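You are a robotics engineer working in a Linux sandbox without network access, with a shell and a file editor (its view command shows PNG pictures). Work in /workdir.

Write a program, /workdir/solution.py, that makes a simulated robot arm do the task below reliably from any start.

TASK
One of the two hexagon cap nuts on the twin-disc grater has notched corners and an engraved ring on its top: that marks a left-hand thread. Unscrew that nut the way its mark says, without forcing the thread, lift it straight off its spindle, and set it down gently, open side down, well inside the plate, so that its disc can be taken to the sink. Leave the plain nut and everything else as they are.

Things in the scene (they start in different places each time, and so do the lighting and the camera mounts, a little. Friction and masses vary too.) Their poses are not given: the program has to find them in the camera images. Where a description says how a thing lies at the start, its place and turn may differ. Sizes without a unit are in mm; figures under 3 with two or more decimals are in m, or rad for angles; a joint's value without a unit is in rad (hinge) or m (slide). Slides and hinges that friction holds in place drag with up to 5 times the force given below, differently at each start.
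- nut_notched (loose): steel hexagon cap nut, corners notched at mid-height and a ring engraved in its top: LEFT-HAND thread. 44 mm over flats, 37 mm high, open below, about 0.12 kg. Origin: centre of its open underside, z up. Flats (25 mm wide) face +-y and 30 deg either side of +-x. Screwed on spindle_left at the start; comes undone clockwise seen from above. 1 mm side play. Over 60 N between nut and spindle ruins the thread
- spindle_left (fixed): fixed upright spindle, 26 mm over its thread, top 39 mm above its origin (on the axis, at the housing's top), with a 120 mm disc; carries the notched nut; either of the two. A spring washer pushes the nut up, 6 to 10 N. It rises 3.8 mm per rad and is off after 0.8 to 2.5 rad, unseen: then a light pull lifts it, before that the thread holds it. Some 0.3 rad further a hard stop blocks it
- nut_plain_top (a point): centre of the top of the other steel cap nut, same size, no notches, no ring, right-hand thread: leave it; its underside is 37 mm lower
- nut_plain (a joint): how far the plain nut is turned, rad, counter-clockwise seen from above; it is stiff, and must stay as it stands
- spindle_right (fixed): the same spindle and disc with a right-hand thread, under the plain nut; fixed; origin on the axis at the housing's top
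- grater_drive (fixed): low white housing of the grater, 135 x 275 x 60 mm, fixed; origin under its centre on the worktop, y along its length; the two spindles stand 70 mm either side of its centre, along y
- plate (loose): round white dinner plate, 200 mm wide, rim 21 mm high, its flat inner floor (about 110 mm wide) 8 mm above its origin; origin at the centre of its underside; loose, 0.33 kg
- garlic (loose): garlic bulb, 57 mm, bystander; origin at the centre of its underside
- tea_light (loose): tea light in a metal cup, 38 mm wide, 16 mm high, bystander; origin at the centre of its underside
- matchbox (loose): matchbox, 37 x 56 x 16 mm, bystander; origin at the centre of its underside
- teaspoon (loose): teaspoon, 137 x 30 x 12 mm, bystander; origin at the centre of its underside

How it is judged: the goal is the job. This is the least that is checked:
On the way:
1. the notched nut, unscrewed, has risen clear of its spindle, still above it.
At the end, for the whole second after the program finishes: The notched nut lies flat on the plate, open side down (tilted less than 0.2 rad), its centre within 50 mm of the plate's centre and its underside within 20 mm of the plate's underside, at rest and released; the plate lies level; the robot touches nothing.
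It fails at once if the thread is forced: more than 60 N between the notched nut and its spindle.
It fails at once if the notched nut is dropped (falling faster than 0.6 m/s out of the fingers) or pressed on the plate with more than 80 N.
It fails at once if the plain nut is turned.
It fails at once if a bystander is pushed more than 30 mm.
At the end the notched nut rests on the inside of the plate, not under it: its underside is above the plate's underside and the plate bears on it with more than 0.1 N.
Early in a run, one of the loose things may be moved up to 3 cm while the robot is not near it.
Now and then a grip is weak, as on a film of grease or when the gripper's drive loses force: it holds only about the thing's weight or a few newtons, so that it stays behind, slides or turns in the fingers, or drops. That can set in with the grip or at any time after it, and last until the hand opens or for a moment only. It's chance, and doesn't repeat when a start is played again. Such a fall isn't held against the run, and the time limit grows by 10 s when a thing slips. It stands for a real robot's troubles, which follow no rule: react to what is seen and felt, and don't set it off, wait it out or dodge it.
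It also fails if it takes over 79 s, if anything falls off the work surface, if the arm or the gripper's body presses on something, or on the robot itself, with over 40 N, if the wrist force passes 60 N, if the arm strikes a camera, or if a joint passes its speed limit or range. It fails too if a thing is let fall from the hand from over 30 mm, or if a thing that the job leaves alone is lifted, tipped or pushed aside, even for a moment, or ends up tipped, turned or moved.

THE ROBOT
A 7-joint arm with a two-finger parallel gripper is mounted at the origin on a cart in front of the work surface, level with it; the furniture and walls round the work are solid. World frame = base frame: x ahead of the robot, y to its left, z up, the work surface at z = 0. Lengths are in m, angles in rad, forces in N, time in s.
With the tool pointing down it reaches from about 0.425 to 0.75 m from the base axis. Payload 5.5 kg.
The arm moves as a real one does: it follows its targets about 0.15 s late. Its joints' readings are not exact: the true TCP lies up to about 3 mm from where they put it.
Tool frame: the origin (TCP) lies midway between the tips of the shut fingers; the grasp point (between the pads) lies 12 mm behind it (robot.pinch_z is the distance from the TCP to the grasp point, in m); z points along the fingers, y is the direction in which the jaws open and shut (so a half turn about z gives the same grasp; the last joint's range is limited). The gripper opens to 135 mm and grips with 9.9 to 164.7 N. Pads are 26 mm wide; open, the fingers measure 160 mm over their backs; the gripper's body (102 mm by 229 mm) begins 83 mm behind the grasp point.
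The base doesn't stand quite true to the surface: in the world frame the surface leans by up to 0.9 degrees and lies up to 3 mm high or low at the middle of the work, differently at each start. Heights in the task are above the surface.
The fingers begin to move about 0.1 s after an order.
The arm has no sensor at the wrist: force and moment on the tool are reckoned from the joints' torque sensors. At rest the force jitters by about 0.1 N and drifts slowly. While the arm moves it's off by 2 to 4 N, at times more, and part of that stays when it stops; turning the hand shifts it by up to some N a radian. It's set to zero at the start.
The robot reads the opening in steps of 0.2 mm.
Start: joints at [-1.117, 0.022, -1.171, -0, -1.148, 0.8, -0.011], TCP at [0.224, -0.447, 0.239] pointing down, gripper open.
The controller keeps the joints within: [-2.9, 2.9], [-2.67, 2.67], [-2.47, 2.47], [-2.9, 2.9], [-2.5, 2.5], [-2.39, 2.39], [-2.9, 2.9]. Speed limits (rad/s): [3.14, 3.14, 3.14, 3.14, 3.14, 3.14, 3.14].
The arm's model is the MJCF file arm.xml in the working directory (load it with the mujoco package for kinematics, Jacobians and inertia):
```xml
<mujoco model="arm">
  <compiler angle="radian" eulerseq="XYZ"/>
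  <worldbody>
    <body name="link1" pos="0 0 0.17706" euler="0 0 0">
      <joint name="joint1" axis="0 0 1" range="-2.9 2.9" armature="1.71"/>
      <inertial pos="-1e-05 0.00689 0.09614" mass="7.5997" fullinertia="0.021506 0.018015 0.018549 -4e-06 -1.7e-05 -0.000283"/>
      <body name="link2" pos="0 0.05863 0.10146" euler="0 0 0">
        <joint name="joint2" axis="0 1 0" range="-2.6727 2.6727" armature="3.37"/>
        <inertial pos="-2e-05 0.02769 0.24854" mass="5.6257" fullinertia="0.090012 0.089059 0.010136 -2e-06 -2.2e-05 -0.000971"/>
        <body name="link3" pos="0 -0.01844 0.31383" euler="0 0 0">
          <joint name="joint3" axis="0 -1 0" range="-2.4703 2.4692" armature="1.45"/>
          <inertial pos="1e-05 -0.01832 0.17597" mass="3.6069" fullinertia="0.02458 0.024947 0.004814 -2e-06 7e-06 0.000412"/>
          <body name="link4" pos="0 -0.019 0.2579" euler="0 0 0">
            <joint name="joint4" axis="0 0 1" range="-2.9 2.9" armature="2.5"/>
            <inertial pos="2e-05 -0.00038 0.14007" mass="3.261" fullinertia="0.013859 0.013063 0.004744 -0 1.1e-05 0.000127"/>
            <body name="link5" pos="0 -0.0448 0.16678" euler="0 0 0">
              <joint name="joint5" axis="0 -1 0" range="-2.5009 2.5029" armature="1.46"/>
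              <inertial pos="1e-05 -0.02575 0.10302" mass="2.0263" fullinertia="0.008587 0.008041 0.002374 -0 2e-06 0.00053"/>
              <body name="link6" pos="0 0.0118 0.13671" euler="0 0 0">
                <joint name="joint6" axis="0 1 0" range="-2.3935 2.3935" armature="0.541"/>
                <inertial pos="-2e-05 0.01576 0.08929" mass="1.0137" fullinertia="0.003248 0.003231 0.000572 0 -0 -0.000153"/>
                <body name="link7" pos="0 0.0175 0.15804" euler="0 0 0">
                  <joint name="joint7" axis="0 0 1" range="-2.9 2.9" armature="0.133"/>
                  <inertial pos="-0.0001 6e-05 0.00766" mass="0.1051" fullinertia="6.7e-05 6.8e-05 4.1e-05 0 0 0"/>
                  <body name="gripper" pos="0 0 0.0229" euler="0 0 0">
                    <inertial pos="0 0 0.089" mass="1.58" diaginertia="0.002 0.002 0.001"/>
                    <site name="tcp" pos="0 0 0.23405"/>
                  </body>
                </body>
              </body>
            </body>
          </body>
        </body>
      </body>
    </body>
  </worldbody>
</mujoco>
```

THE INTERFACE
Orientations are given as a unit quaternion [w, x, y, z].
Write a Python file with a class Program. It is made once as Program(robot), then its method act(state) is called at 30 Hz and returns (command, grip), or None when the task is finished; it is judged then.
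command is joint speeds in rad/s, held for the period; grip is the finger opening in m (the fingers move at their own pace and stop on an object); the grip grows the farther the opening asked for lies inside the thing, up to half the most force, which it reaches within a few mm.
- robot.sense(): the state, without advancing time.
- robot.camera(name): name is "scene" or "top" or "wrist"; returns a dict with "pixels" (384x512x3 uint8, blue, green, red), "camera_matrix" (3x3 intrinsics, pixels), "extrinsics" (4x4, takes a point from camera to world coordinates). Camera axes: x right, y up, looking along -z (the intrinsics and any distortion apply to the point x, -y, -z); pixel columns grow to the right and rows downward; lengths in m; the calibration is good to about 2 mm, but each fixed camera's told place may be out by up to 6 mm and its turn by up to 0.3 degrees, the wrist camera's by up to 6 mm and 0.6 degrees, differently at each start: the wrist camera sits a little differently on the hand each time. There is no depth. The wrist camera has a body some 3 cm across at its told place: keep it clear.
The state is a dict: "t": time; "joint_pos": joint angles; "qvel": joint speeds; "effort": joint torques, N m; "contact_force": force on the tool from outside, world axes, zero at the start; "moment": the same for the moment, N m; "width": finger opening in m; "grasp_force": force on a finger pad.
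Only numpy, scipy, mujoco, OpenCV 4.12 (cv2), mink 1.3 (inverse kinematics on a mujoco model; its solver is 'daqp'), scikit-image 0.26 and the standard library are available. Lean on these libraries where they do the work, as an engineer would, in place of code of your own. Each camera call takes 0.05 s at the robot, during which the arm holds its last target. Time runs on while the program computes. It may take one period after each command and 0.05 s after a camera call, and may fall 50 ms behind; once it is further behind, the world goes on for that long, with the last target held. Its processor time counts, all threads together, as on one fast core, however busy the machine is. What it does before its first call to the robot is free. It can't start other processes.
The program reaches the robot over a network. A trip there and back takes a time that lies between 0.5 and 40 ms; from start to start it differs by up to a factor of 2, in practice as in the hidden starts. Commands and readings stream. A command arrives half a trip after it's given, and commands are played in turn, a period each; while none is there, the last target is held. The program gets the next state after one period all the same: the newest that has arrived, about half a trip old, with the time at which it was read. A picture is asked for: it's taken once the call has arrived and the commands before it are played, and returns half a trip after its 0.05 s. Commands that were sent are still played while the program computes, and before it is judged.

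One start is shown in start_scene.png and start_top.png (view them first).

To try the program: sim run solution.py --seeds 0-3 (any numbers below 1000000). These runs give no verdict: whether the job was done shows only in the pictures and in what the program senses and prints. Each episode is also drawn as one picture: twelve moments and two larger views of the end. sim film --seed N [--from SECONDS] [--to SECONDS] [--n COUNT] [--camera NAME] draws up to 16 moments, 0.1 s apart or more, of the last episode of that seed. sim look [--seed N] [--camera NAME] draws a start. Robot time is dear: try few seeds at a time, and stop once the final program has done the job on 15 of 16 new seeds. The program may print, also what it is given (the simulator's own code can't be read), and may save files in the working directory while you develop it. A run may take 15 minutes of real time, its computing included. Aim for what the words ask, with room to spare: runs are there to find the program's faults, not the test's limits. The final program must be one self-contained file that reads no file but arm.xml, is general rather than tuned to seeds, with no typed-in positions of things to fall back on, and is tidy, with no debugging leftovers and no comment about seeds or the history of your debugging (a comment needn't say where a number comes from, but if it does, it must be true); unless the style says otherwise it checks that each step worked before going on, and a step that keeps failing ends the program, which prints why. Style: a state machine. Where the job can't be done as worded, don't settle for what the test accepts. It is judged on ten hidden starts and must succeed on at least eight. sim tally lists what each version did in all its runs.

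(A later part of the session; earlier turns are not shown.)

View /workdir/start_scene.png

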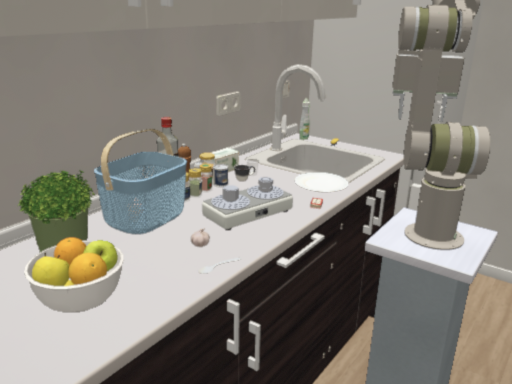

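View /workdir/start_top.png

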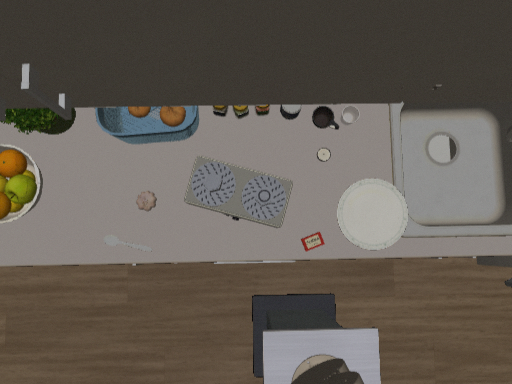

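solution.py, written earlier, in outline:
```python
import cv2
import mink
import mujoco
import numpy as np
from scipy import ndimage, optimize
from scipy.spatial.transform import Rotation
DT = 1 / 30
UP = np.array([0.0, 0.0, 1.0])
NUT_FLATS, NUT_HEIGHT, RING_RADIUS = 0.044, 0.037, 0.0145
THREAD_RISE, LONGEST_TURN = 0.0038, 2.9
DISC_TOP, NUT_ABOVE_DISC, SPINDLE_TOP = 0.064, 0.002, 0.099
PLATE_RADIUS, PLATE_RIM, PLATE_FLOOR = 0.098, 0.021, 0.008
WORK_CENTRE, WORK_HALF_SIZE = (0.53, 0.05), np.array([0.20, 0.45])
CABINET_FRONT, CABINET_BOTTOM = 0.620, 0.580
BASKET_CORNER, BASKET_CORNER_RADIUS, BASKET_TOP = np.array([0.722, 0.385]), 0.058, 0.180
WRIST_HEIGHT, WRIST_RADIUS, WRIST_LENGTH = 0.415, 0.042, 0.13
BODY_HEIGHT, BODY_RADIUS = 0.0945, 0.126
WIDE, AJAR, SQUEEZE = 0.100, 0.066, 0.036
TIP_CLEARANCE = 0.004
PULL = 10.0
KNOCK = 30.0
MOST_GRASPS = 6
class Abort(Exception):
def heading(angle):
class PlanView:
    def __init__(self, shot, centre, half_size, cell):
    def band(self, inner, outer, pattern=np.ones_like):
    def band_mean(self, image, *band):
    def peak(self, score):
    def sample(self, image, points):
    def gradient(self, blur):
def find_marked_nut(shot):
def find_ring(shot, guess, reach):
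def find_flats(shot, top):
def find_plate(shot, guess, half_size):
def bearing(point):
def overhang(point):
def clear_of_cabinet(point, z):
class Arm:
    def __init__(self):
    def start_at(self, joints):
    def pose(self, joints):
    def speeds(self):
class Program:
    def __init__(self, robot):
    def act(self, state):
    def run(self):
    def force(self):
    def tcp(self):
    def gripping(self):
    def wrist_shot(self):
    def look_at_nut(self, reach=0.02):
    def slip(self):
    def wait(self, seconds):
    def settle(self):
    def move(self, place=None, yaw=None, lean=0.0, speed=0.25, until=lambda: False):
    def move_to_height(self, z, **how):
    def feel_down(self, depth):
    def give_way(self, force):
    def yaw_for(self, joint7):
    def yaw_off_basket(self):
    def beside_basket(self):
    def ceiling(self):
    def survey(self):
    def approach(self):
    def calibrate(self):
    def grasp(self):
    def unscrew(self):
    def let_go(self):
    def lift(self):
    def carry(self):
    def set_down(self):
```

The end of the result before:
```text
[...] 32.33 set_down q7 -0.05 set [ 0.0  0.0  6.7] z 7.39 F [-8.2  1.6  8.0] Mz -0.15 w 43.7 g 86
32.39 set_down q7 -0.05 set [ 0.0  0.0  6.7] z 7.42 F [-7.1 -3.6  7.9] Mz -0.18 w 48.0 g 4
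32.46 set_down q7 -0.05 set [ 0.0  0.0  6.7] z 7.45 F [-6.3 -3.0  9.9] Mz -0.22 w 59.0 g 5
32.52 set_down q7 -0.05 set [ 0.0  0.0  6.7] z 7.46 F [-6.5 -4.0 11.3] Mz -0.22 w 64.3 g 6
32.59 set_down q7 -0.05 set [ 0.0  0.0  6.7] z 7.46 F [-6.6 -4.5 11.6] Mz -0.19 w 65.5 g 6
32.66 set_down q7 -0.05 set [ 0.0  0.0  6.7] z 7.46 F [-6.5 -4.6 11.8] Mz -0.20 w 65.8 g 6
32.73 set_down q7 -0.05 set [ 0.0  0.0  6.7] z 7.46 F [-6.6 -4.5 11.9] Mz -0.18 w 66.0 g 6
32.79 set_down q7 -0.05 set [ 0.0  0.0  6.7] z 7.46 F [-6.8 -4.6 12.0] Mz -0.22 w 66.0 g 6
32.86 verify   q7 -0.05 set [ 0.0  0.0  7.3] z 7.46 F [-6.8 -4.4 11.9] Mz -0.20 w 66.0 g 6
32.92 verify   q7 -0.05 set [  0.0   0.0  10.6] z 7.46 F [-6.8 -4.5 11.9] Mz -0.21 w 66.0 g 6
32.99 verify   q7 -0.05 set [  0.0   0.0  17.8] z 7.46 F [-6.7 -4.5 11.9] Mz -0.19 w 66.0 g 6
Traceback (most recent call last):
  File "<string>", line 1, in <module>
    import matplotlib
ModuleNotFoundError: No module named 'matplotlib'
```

```bash
cd /workdir; cat > k8.py <<'E'
import pickle,numpy as np,sys
from solution import *
np.set_printoptions(precision=2,suppress=True,floatmode='fixed',sign=' ',linewidth=200)
def drop_to_disc(sightings):
    drops = np.arange(0.036, 0.060, 0.0005)
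    spots = np.array([r * heading(a) for r in np.arange(0.030, 0.056, 0.002) for a in np.arange(0, 2 * np.pi, 0.04)])
    slots = []
    for shot, top in sightings:
        view = PlanView(shot, top, 0.09, 0.001)
        dark = cv2.morphologyEx(view.image, cv2.MORPH_BLACKHAT, np.ones((7, 7)))
        slots.append(view.sample(np.minimum(dark, 0.3), top + spots - drops[:, None, None] * UP))
    match = np.array([np.corrcoef(at_drop)[np.triu_indices(len(slots), 1)] for at_drop in np.swapaxes(slots, 0, 1)])
    print(drops[match.argmax(0)]*1e3,match.max(0),match.min(0))
for n,g in (('35120',(.566,.234,.11)),('c59a8',(.553,.137,.107))):
    L,S=pickle.load(open(f'd/r_{n}.pkl','rb'))
    sg=[(s,find_ring(s,np.array(g),.028)) for s in S[3:6]];print([t*1e3 for s,t in sg]);drop_to_disc(sg)
    a=Arm();a.start_at(L[0]['joint_pos']);U=[l for l in L if l['step']=='unscrew']
    print('turn',U[-1]['joint_pos'][6]-U[0]['joint_pos'][6])
    l0=U[0]
    for l in [l for l in L if l0['t']-1.5<l['t']<l0['t']+(4 if n=='35120' else 7)][::5]: print('%.2f'%l['t'],'%.2f %.2f'%(l['p'][2]*1e3,l['tcp'][2]*1e3),(l['joint_pos']-l0['joint_pos'])[:6]*1e3,l['effort'][[1,2,4,5]],l['contact_force'],'%.2f'%l['moment'][2])
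E
python k8.py
```

```text
[array([ 566.27,  236.24,  112.70]), array([ 562.25,  239.40,  113.17]), array([ 557.48,  237.60,  112.81])]
[ 47.50  48.00  47.50] [ 0.60  0.49  0.54] [-0.04 -0.17  0.02]
turn 1.0291826697025441
14.13 72.01 73.51 [ 0.00  2.31  6.86  0.10 -1.54  0.08] [-22.41  32.19  15.06  -4.15] [ -7.17 -13.10  -0.13] -0.65
14.30 72.01 72.71 [-0.00  2.73  5.74  0.11 -1.05  0.08] [-32.11  31.46  15.07  -4.05] [ -7.26 -13.22   0.28] -0.65
14.47 72.01 71.03 [ 0.00  2.74  2.56  0.11 -0.67  0.08] [-50.63  32.27  15.07  -3.71] [ -6.88 -14.14  -0.07] -0.70
14.63 72.01 70.71 [-0.00  2.74  1.93  0.11 -0.49  0.07] [-64.08  32.19  15.11  -3.53] [ -6.96 -14.33  -0.07] -0.70
14.80 72.01 70.69 [ 0.00  2.74  1.87  0.11 -0.41 -0.00] [-77.88  32.11  15.03  -3.36] [ -4.42 -13.46  -0.61] -0.72
14.97 72.01 70.75 [ 0.00  2.73  1.87  0.11  0.04  0.12] [-91.78  32.15  14.20  -3.05] [ -8.35 -14.78   0.77] -0.73
15.13 72.01 71.09 [-0.00  1.50  1.12  0.11  0.04  0.01] [-91.87  35.42  14.32  -3.01] [ -4.84 -13.97  -8.47] -0.74
15.30 72.01 71.27 [-0.01  0.64  0.49  0.10  0.02 -0.00] [-94.20  36.94  14.29  -2.74] [ -3.87 -14.69 -12.27] -0.79
15.47 72.01 71.36 [-0.01  0.14  0.11  0.10  0.01 -0.01] [-95.70  38.12  14.32  -2.47] [ -3.87 -15.00 -14.34] -0.81
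15.70 71.96 71.41 [ 0.01 -0.27 -0.26 -0.54 -0.04  0.05] [-96.03  39.03  14.23  -1.93] [ -6.30 -13.34 -14.56] -0.80
15.87 71.98 71.45 [-0.00 -0.35 -0.28 -0.58 -0.09  0.11] [-96.39  43.54  14.12  -1.87] [ -8.04 -15.18 -14.31] -0.75
16.03 72.14 71.56 [ 0.00 -0.54 -0.27 -0.57 -0.08  0.12] [-95.56  48.14  13.55  -1.37] [ -8.41 -14.09 -12.92] -0.70
16.20 72.34 71.69 [ 0.00 -0.74 -0.26 -0.57 -0.07  0.11] [-95.58  49.65  13.02  -1.59] [ -8.40 -14.17 -13.08] -0.70
16.37 72.59 71.88 [ 0.00 -1.02 -0.25 -0.57 -0.05  0.10] [-94.26  51.10  12.85  -2.29] [-10.42 -13.62 -10.83] -0.75
16.53 72.84 72.09 [ 0.01 -1.36 -0.23 -0.57 -0.05  0.11] [-93.99  52.14  11.39  -1.45] [ -8.75 -12.99 -10.92] -0.70
16.70 73.12 72.36 [ 0.01 -1.78 -0.22 -0.56 -0.03  0.11] [-93.02  53.99  10.82  -1.90] [-10.22 -11.13  -9.39] -0.67
16.87 73.41 72.56 [ 0.01 -2.12 -0.22 -0.57 -0.02  0.10] [-92.97  55.05   9.46  -1.71] [ -9.18 -11.54  -9.57] -0.68
17.03 73.72 72.78 [ 0.01 -2.46 -0.20 -0.56 -0.01  0.09] [-91.53  56.21   8.37  -1.82] [ -9.48 -11.88  -7.19] -0.73
17.20 74.09 73.01 [ 0.01 -2.84 -0.20 -0.58 -0.00  0.11] [-91.38  58.21   7.18  -1.90] [ -9.93 -11.52  -6.90] -0.69
17.37 74.45 73.27 [ 0.00 -3.25 -0.19 -0.58  0.01  0.10] [-90.82  60.25   6.06  -1.99] [ -9.70 -12.65  -6.11] -0.72
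17.53 74.82 73.50 [-0.00 -3.63 -0.18 -0.58  0.01  0.09] [-91.84  63.63   5.41  -2.68] [-10.79 -14.13  -7.44] -0.81
17.70 75.17 73.70 [-0.00 -4.09 -0.16 -0.59 -0.72  0.07] [-90.86  65.83   5.90  -2.74] [-11.17 -11.57  -6.21] -0.78
17.87 75.58 73.87 [-0.00 -4.55 -0.15 -0.58 -1.58  0.07] [-89.64  67.01   5.41  -2.49] [-11.67  -9.32  -4.30] -0.71
18.03 75.81 74.02 [ 0.00 -4.98 -0.14 -0.58 -2.42  0.08] [-87.41  66.65   4.34  -1.67] [-9.44 -8.88 -1.59] -0.62
18.20 75.86 74.66 [ 0.00 -4.96  1.91 -0.58 -5.78 -0.04] [-84.21  71.52   4.85  -1.44] [ -6.00  -6.95 -16.14] -0.66
18.37 75.68 75.12 [-0.00 -4.89  3.47 -0.58 -8.38 -0.05] [-79.39  77.80   6.16  -1.29] [ -5.75  -7.91 -26.53] -0.69
18.53 75.83 77.59 [-0.01 -5.04  7.93 -0.59 -8.80  0.21] [-72.27  64.75   5.74  -0.81] [-12.87 -11.49   1.84] -0.64
18.70 76.10 77.88 [-0.01 -5.05  8.45 -0.59 -8.77  0.16] [-68.59  65.00   5.02  -0.81] [-11.90 -10.36   0.89] -0.64
18.87 76.36 77.86 [-0.00 -5.04  8.47 -0.59 -8.98  0.11] [-65.17  64.29   4.35  -0.67] [-10.50  -9.34   0.64] -0.64
19.03 76.60 77.71 [ -0.00  -5.04   8.46  -0.58 -10.00   0.07] [-62.62  64.14   3.96  -0.24] [-8.96 -8.74 -0.31] -0.60
19.20 76.85 77.65 [  0.00  -5.05   8.48  -0.58 -10.54   0.03] [-60.90  64.83   3.32   0.00] [-7.73 -8.13  0.17] -0.62
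19.37 77.09 77.79 [  0.00  -5.05   8.92  -0.57 -11.31   0.04] [-60.36  63.76   3.88   0.20] [-8.59 -8.16 -0.47] -0.62
[array([ 553.96,  131.80,  105.52]), array([ 556.10,  137.96,  105.80]), array([ 551.75,  142.55,  106.42])]
[ 45.00  45.00  45.00] [ 0.62  0.54  0.59] [-0.01 -0.09 -0.05]
turn 1.7457655430035635
14.70 69.47 70.74 [-0.03 -0.38  2.75  0.00 -0.76 -0.05] [-14.87  27.31  11.25   3.46] [-2.67 11.71 -0.92] -0.76
14.87 69.47 70.19 [-0.00 -0.00  2.03  0.00 -0.37 -0.05] [-20.35  26.89  11.23   3.30] [-2.76 11.92 -0.91] -0.76
15.03 69.47 69.30 [ 0.00  0.00  0.36 -0.00 -0.24 -0.05] [-29.82  27.29  11.37   3.05] [-2.95 11.50 -0.69] -0.77
15.20 69.47 69.14 [-0.00  0.00  0.04  0.00 -0.15 -0.05] [-36.61  27.19  11.32   2.80] [-2.95 11.22 -0.59] -0.76
15.37 69.47 69.13 [ 0.00 -0.00  0.01 -0.00 -0.14 -0.05] [-43.81  27.21  11.30   2.59] [-3.01 11.22 -0.58] -0.75
15.53 69.47 69.14 [ 0.00 -0.00 -0.00  0.01 -0.01  0.00] [-51.16  27.26  11.10   2.44] [-4.84 10.96 -0.23] -0.77
15.70 69.47 69.14 [ 0.00 -0.00 -0.00  0.00 -0.01 -0.01] [-58.48  27.18  11.09   2.23] [-4.52 10.64 -0.27] -0.77
15.87 69.47 69.14 [-0.00 -0.00  0.00  0.00 -0.00 -0.01] [-65.70  27.29  11.14   2.01] [-4.55 10.67 -0.28] -0.79
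16.03 69.47 69.14 [ 0.00  0.00 -0.00 -0.00 -0.01 -0.00] [-73.05  27.33  11.12   1.82] [-4.74 10.70 -0.28] -0.77
16.27 69.67 69.14 [ 0.00  0.00 -0.00  0.00 -0.00 -0.01] [-83.50  27.46  10.99   1.39] [-4.68 10.73 -0.22] -0.78
16.43 69.84 69.42 [-0.00 -0.93 -0.46  0.00 -0.01 -0.08] [-82.32  30.85  10.01   1.25] [-2.11 10.70 -8.63] -0.77
16.60 69.98 69.58 [-0.00 -1.36 -0.59  0.00 -0.08 -0.04] [-84.68  33.40   8.59   1.02] [ -3.40  10.56 -11.82] -0.77
16.77 70.19 69.78 [-0.00 -1.72 -0.60 -0.00 -0.10 -0.02] [-85.42  36.60   6.74   0.87] [ -4.03   9.96 -12.58] -0.76
16.93 70.43 69.97 [-0.00 -2.06 -0.59  0.01 -0.09 -0.03] [-85.03  37.78   5.72   0.93] [ -3.40  10.57 -12.28] -0.76
17.10 70.70 70.18 [-0.00 -2.41 -0.58  0.00 -0.08 -0.03] [-83.88  38.64   4.65   1.00] [ -2.97  10.23 -10.18] -0.76
17.27 71.04 70.44 [-0.01 -2.84 -0.57 -0.00 -0.06 -0.03] [-82.61  39.53   3.41   1.06] [-2.37 10.78 -7.95] -0.82
17.43 71.38 70.69 [-0.01 -3.28 -0.56 -0.00 -0.05 -0.03] [-82.21  41.19   1.90   1.41] [-0.81 10.00 -7.56] -0.71
17.60 71.76 70.94 [ 0.00 -3.71 -0.55  0.00 -0.04 -0.04] [-81.63  42.42   0.22   1.60] [ 0.45 10.51 -6.74] -0.74
17.77 72.13 71.15 [-0.01 -4.16 -0.52 -0.01 -0.44 -0.09] [-80.63  44.57  -0.04   1.53] [ 1.44 11.15 -5.74] -0.87
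17.93 72.31 71.34 [-0.01 -4.70 -0.50 -0.01 -1.39 -0.09] [-78.85  47.40  -0.84   1.48] [ 1.96 11.39 -2.82] -0.89
18.10 72.56 71.22 [ 0.00 -5.06 -0.45  0.00 -3.98 -0.11] [-75.64  58.47  -1.37   1.44] [  2.25  11.70   1.83] -0.85
18.27 72.75 71.63 [ 0.02 -5.02  1.03 -0.64 -6.82 -0.10] [-75.29  61.59   0.13   1.25] [ 1.63 12.56 -7.92] -0.81
18.43 72.79 71.91 [-0.00 -4.98  1.95 -0.71 -8.22 -0.09] [-74.73  66.59   1.15   1.03] [  1.36  10.21 -15.71] -0.79
18.60 72.81 72.12 [-0.00 -4.95  2.57 -0.70 -8.99 -0.03] [-74.45  70.49   2.57   0.88] [ -0.70   9.83 -20.32] -0.76
18.77 72.82 72.34 [ 0.01 -4.94  3.02 -0.68 -9.16  0.00] [-74.64  71.43   2.98   1.08] [ -0.64   9.86 -21.46] -0.68
18.93 72.88 72.59 [ 0.01 -4.95  3.45 -0.68 -9.15  0.00] [-74.38  69.64   2.93   0.95] [ -0.40   8.08 -18.04] -0.58
19.10 72.96 72.77 [ 0.00 -4.96  3.79 -0.70 -9.12 -0.04] [-75.22  69.45   2.60   1.06] [  1.75   6.29 -19.57] -0.51
19.27 73.07 72.98 [ 0.00 -4.96  4.15 -0.69 -9.12 -0.02] [-75.49  68.26   2.16   1.13] [  1.35   7.01 -17.16] -0.53
19.43 73.19 73.23 [ 0.00 -4.97  4.60 -0.69 -9.09 -0.03] [-76.75  67.51   1.69   1.28] [  2.60   6.98 -16.55] -0.53
19.60 73.35 73.49 [ 0.00 -4.98  5.08 -0.70 -9.08 -0.04] [-77.22  66.91   1.21   1.17] [  2.63   5.71 -15.44] -0.48
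19.77 73.52 73.70 [ 0.00 -4.99  5.45 -0.70 -9.07 -0.04] [-78.67  66.84   0.82   0.96] [  1.48   5.60 -15.31] -0.48
19.93 73.71 73.97 [ 0.00 -4.99  5.94 -0.70 -9.07 -0.04] [-79.54  66.01   0.13   0.91] [  1.88   4.42 -13.53] -0.43
20.10 73.94 74.22 [-0.00 -5.00  6.60 -0.71 -9.89 -0.05] [-80.94  65.27   1.08   0.96] [  2.04   4.64 -12.78] -0.42
20.27 74.20 74.45 [ -0.00  -5.00   7.15  -0.71 -10.40  -0.05] [-82.41  64.64   0.96   1.01] [  2.20   3.84 -11.71] -0.39
20.43 74.45 74.71 [ -0.01  -5.01   7.72  -0.71 -10.81  -0.06] [-84.39  64.22   0.66   1.30] [  3.59   4.59 -12.19] -0.49
20.60 74.75 74.94 [ -0.00  -5.02   8.28  -0.72 -11.43  -0.05] [-84.45  62.57   0.43   1.12] [ 3.44  2.55 -8.33] -0.39
20.77 75.13 75.20 [ -0.00  -5.02   8.93  -0.71 -12.13  -0.04] [-85.41  62.05   0.56   0.72] [ 1.98  1.13 -6.01] -0.21
20.93 75.52 75.53 [ -0.01  -5.03   9.73  -0.72 -12.88  -0.04] [-88.02  61.74   0.45   0.88] [ 2.38  1.56 -6.19] -0.27
21.10 75.83 76.18 [ -0.01  -6.23   9.97  -0.71 -14.07   0.04] [-80.05  62.36   0.64   0.98] [ 0.53  0.42 -3.37] -0.28
21.27 76.03 76.91 [ -0.00  -6.95  10.84  -0.72 -15.16   0.08] [-78.71  60.48   1.12   0.98] [-0.36  0.57 -0.77] -0.38
21.43 76.24 77.10 [ -0.01  -7.41  10.86  -0.72 -15.80   0.08] [-79.17  59.05   1.22   0.73] [-0.64  0.34 -1.52] -0.38
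21.60 76.48 77.22 [ -0.01  -7.75  10.86  -0.72 -16.34   0.08] [-78.73  58.08   1.03   0.43] [-0.48  0.58 -0.78] -0.42
21.77 76.73 77.33 [ -0.01  -8.04  10.87  -0.72 -16.77   0.06] [-78.27  58.17   0.86   0.21] [ 0.08  0.91 -0.30] -0.43
21.93 77.00 77.43 [ -0.00  -8.30  10.89  -0.72 -17.21   0.02] [-77.67  59.16   0.35  -0.07] [ 1.05  1.35  0.04] -0.41
22.10 77.27 77.51 [ -0.00  -8.54  10.90  -0.71 -17.68  -0.01] [-77.10  61.01  -0.39  -0.22] [ 2.67  1.84  0.52] -0.41
22.27 77.57 77.95 [ -0.00  -8.57  11.99  -0.71 -18.91   0.05] [-78.89  58.39   0.41  -0.53] [ 0.30  1.37  1.92] -0.42
22.43 77.88 78.08 [ -0.00  -8.56  12.37  -0.71 -19.49   0.03] [-81.37  58.45   0.13  -0.69] [ 0.90  1.59  1.42] -0.40
22.60 78.18 78.35 [ -0.01  -8.84  12.77  -0.71 -20.18   0.03] [-77.59  58.83   0.11  -0.99] [ 0.69  1.78  1.61] -0.38
22.77 78.48 78.85 [ -0.60  -9.84  12.77  -0.70 -20.75  -0.02] [-76.54  60.61  -0.51  -1.04] [ 2.54  2.84  1.37] -0.38
22.93 78.77 79.33 [ -1.26  -9.86  13.86  -0.71 -21.64  -0.01] [-77.00  57.77  -0.37  -1.33] [ 2.45  3.01  0.96] -0.39
```

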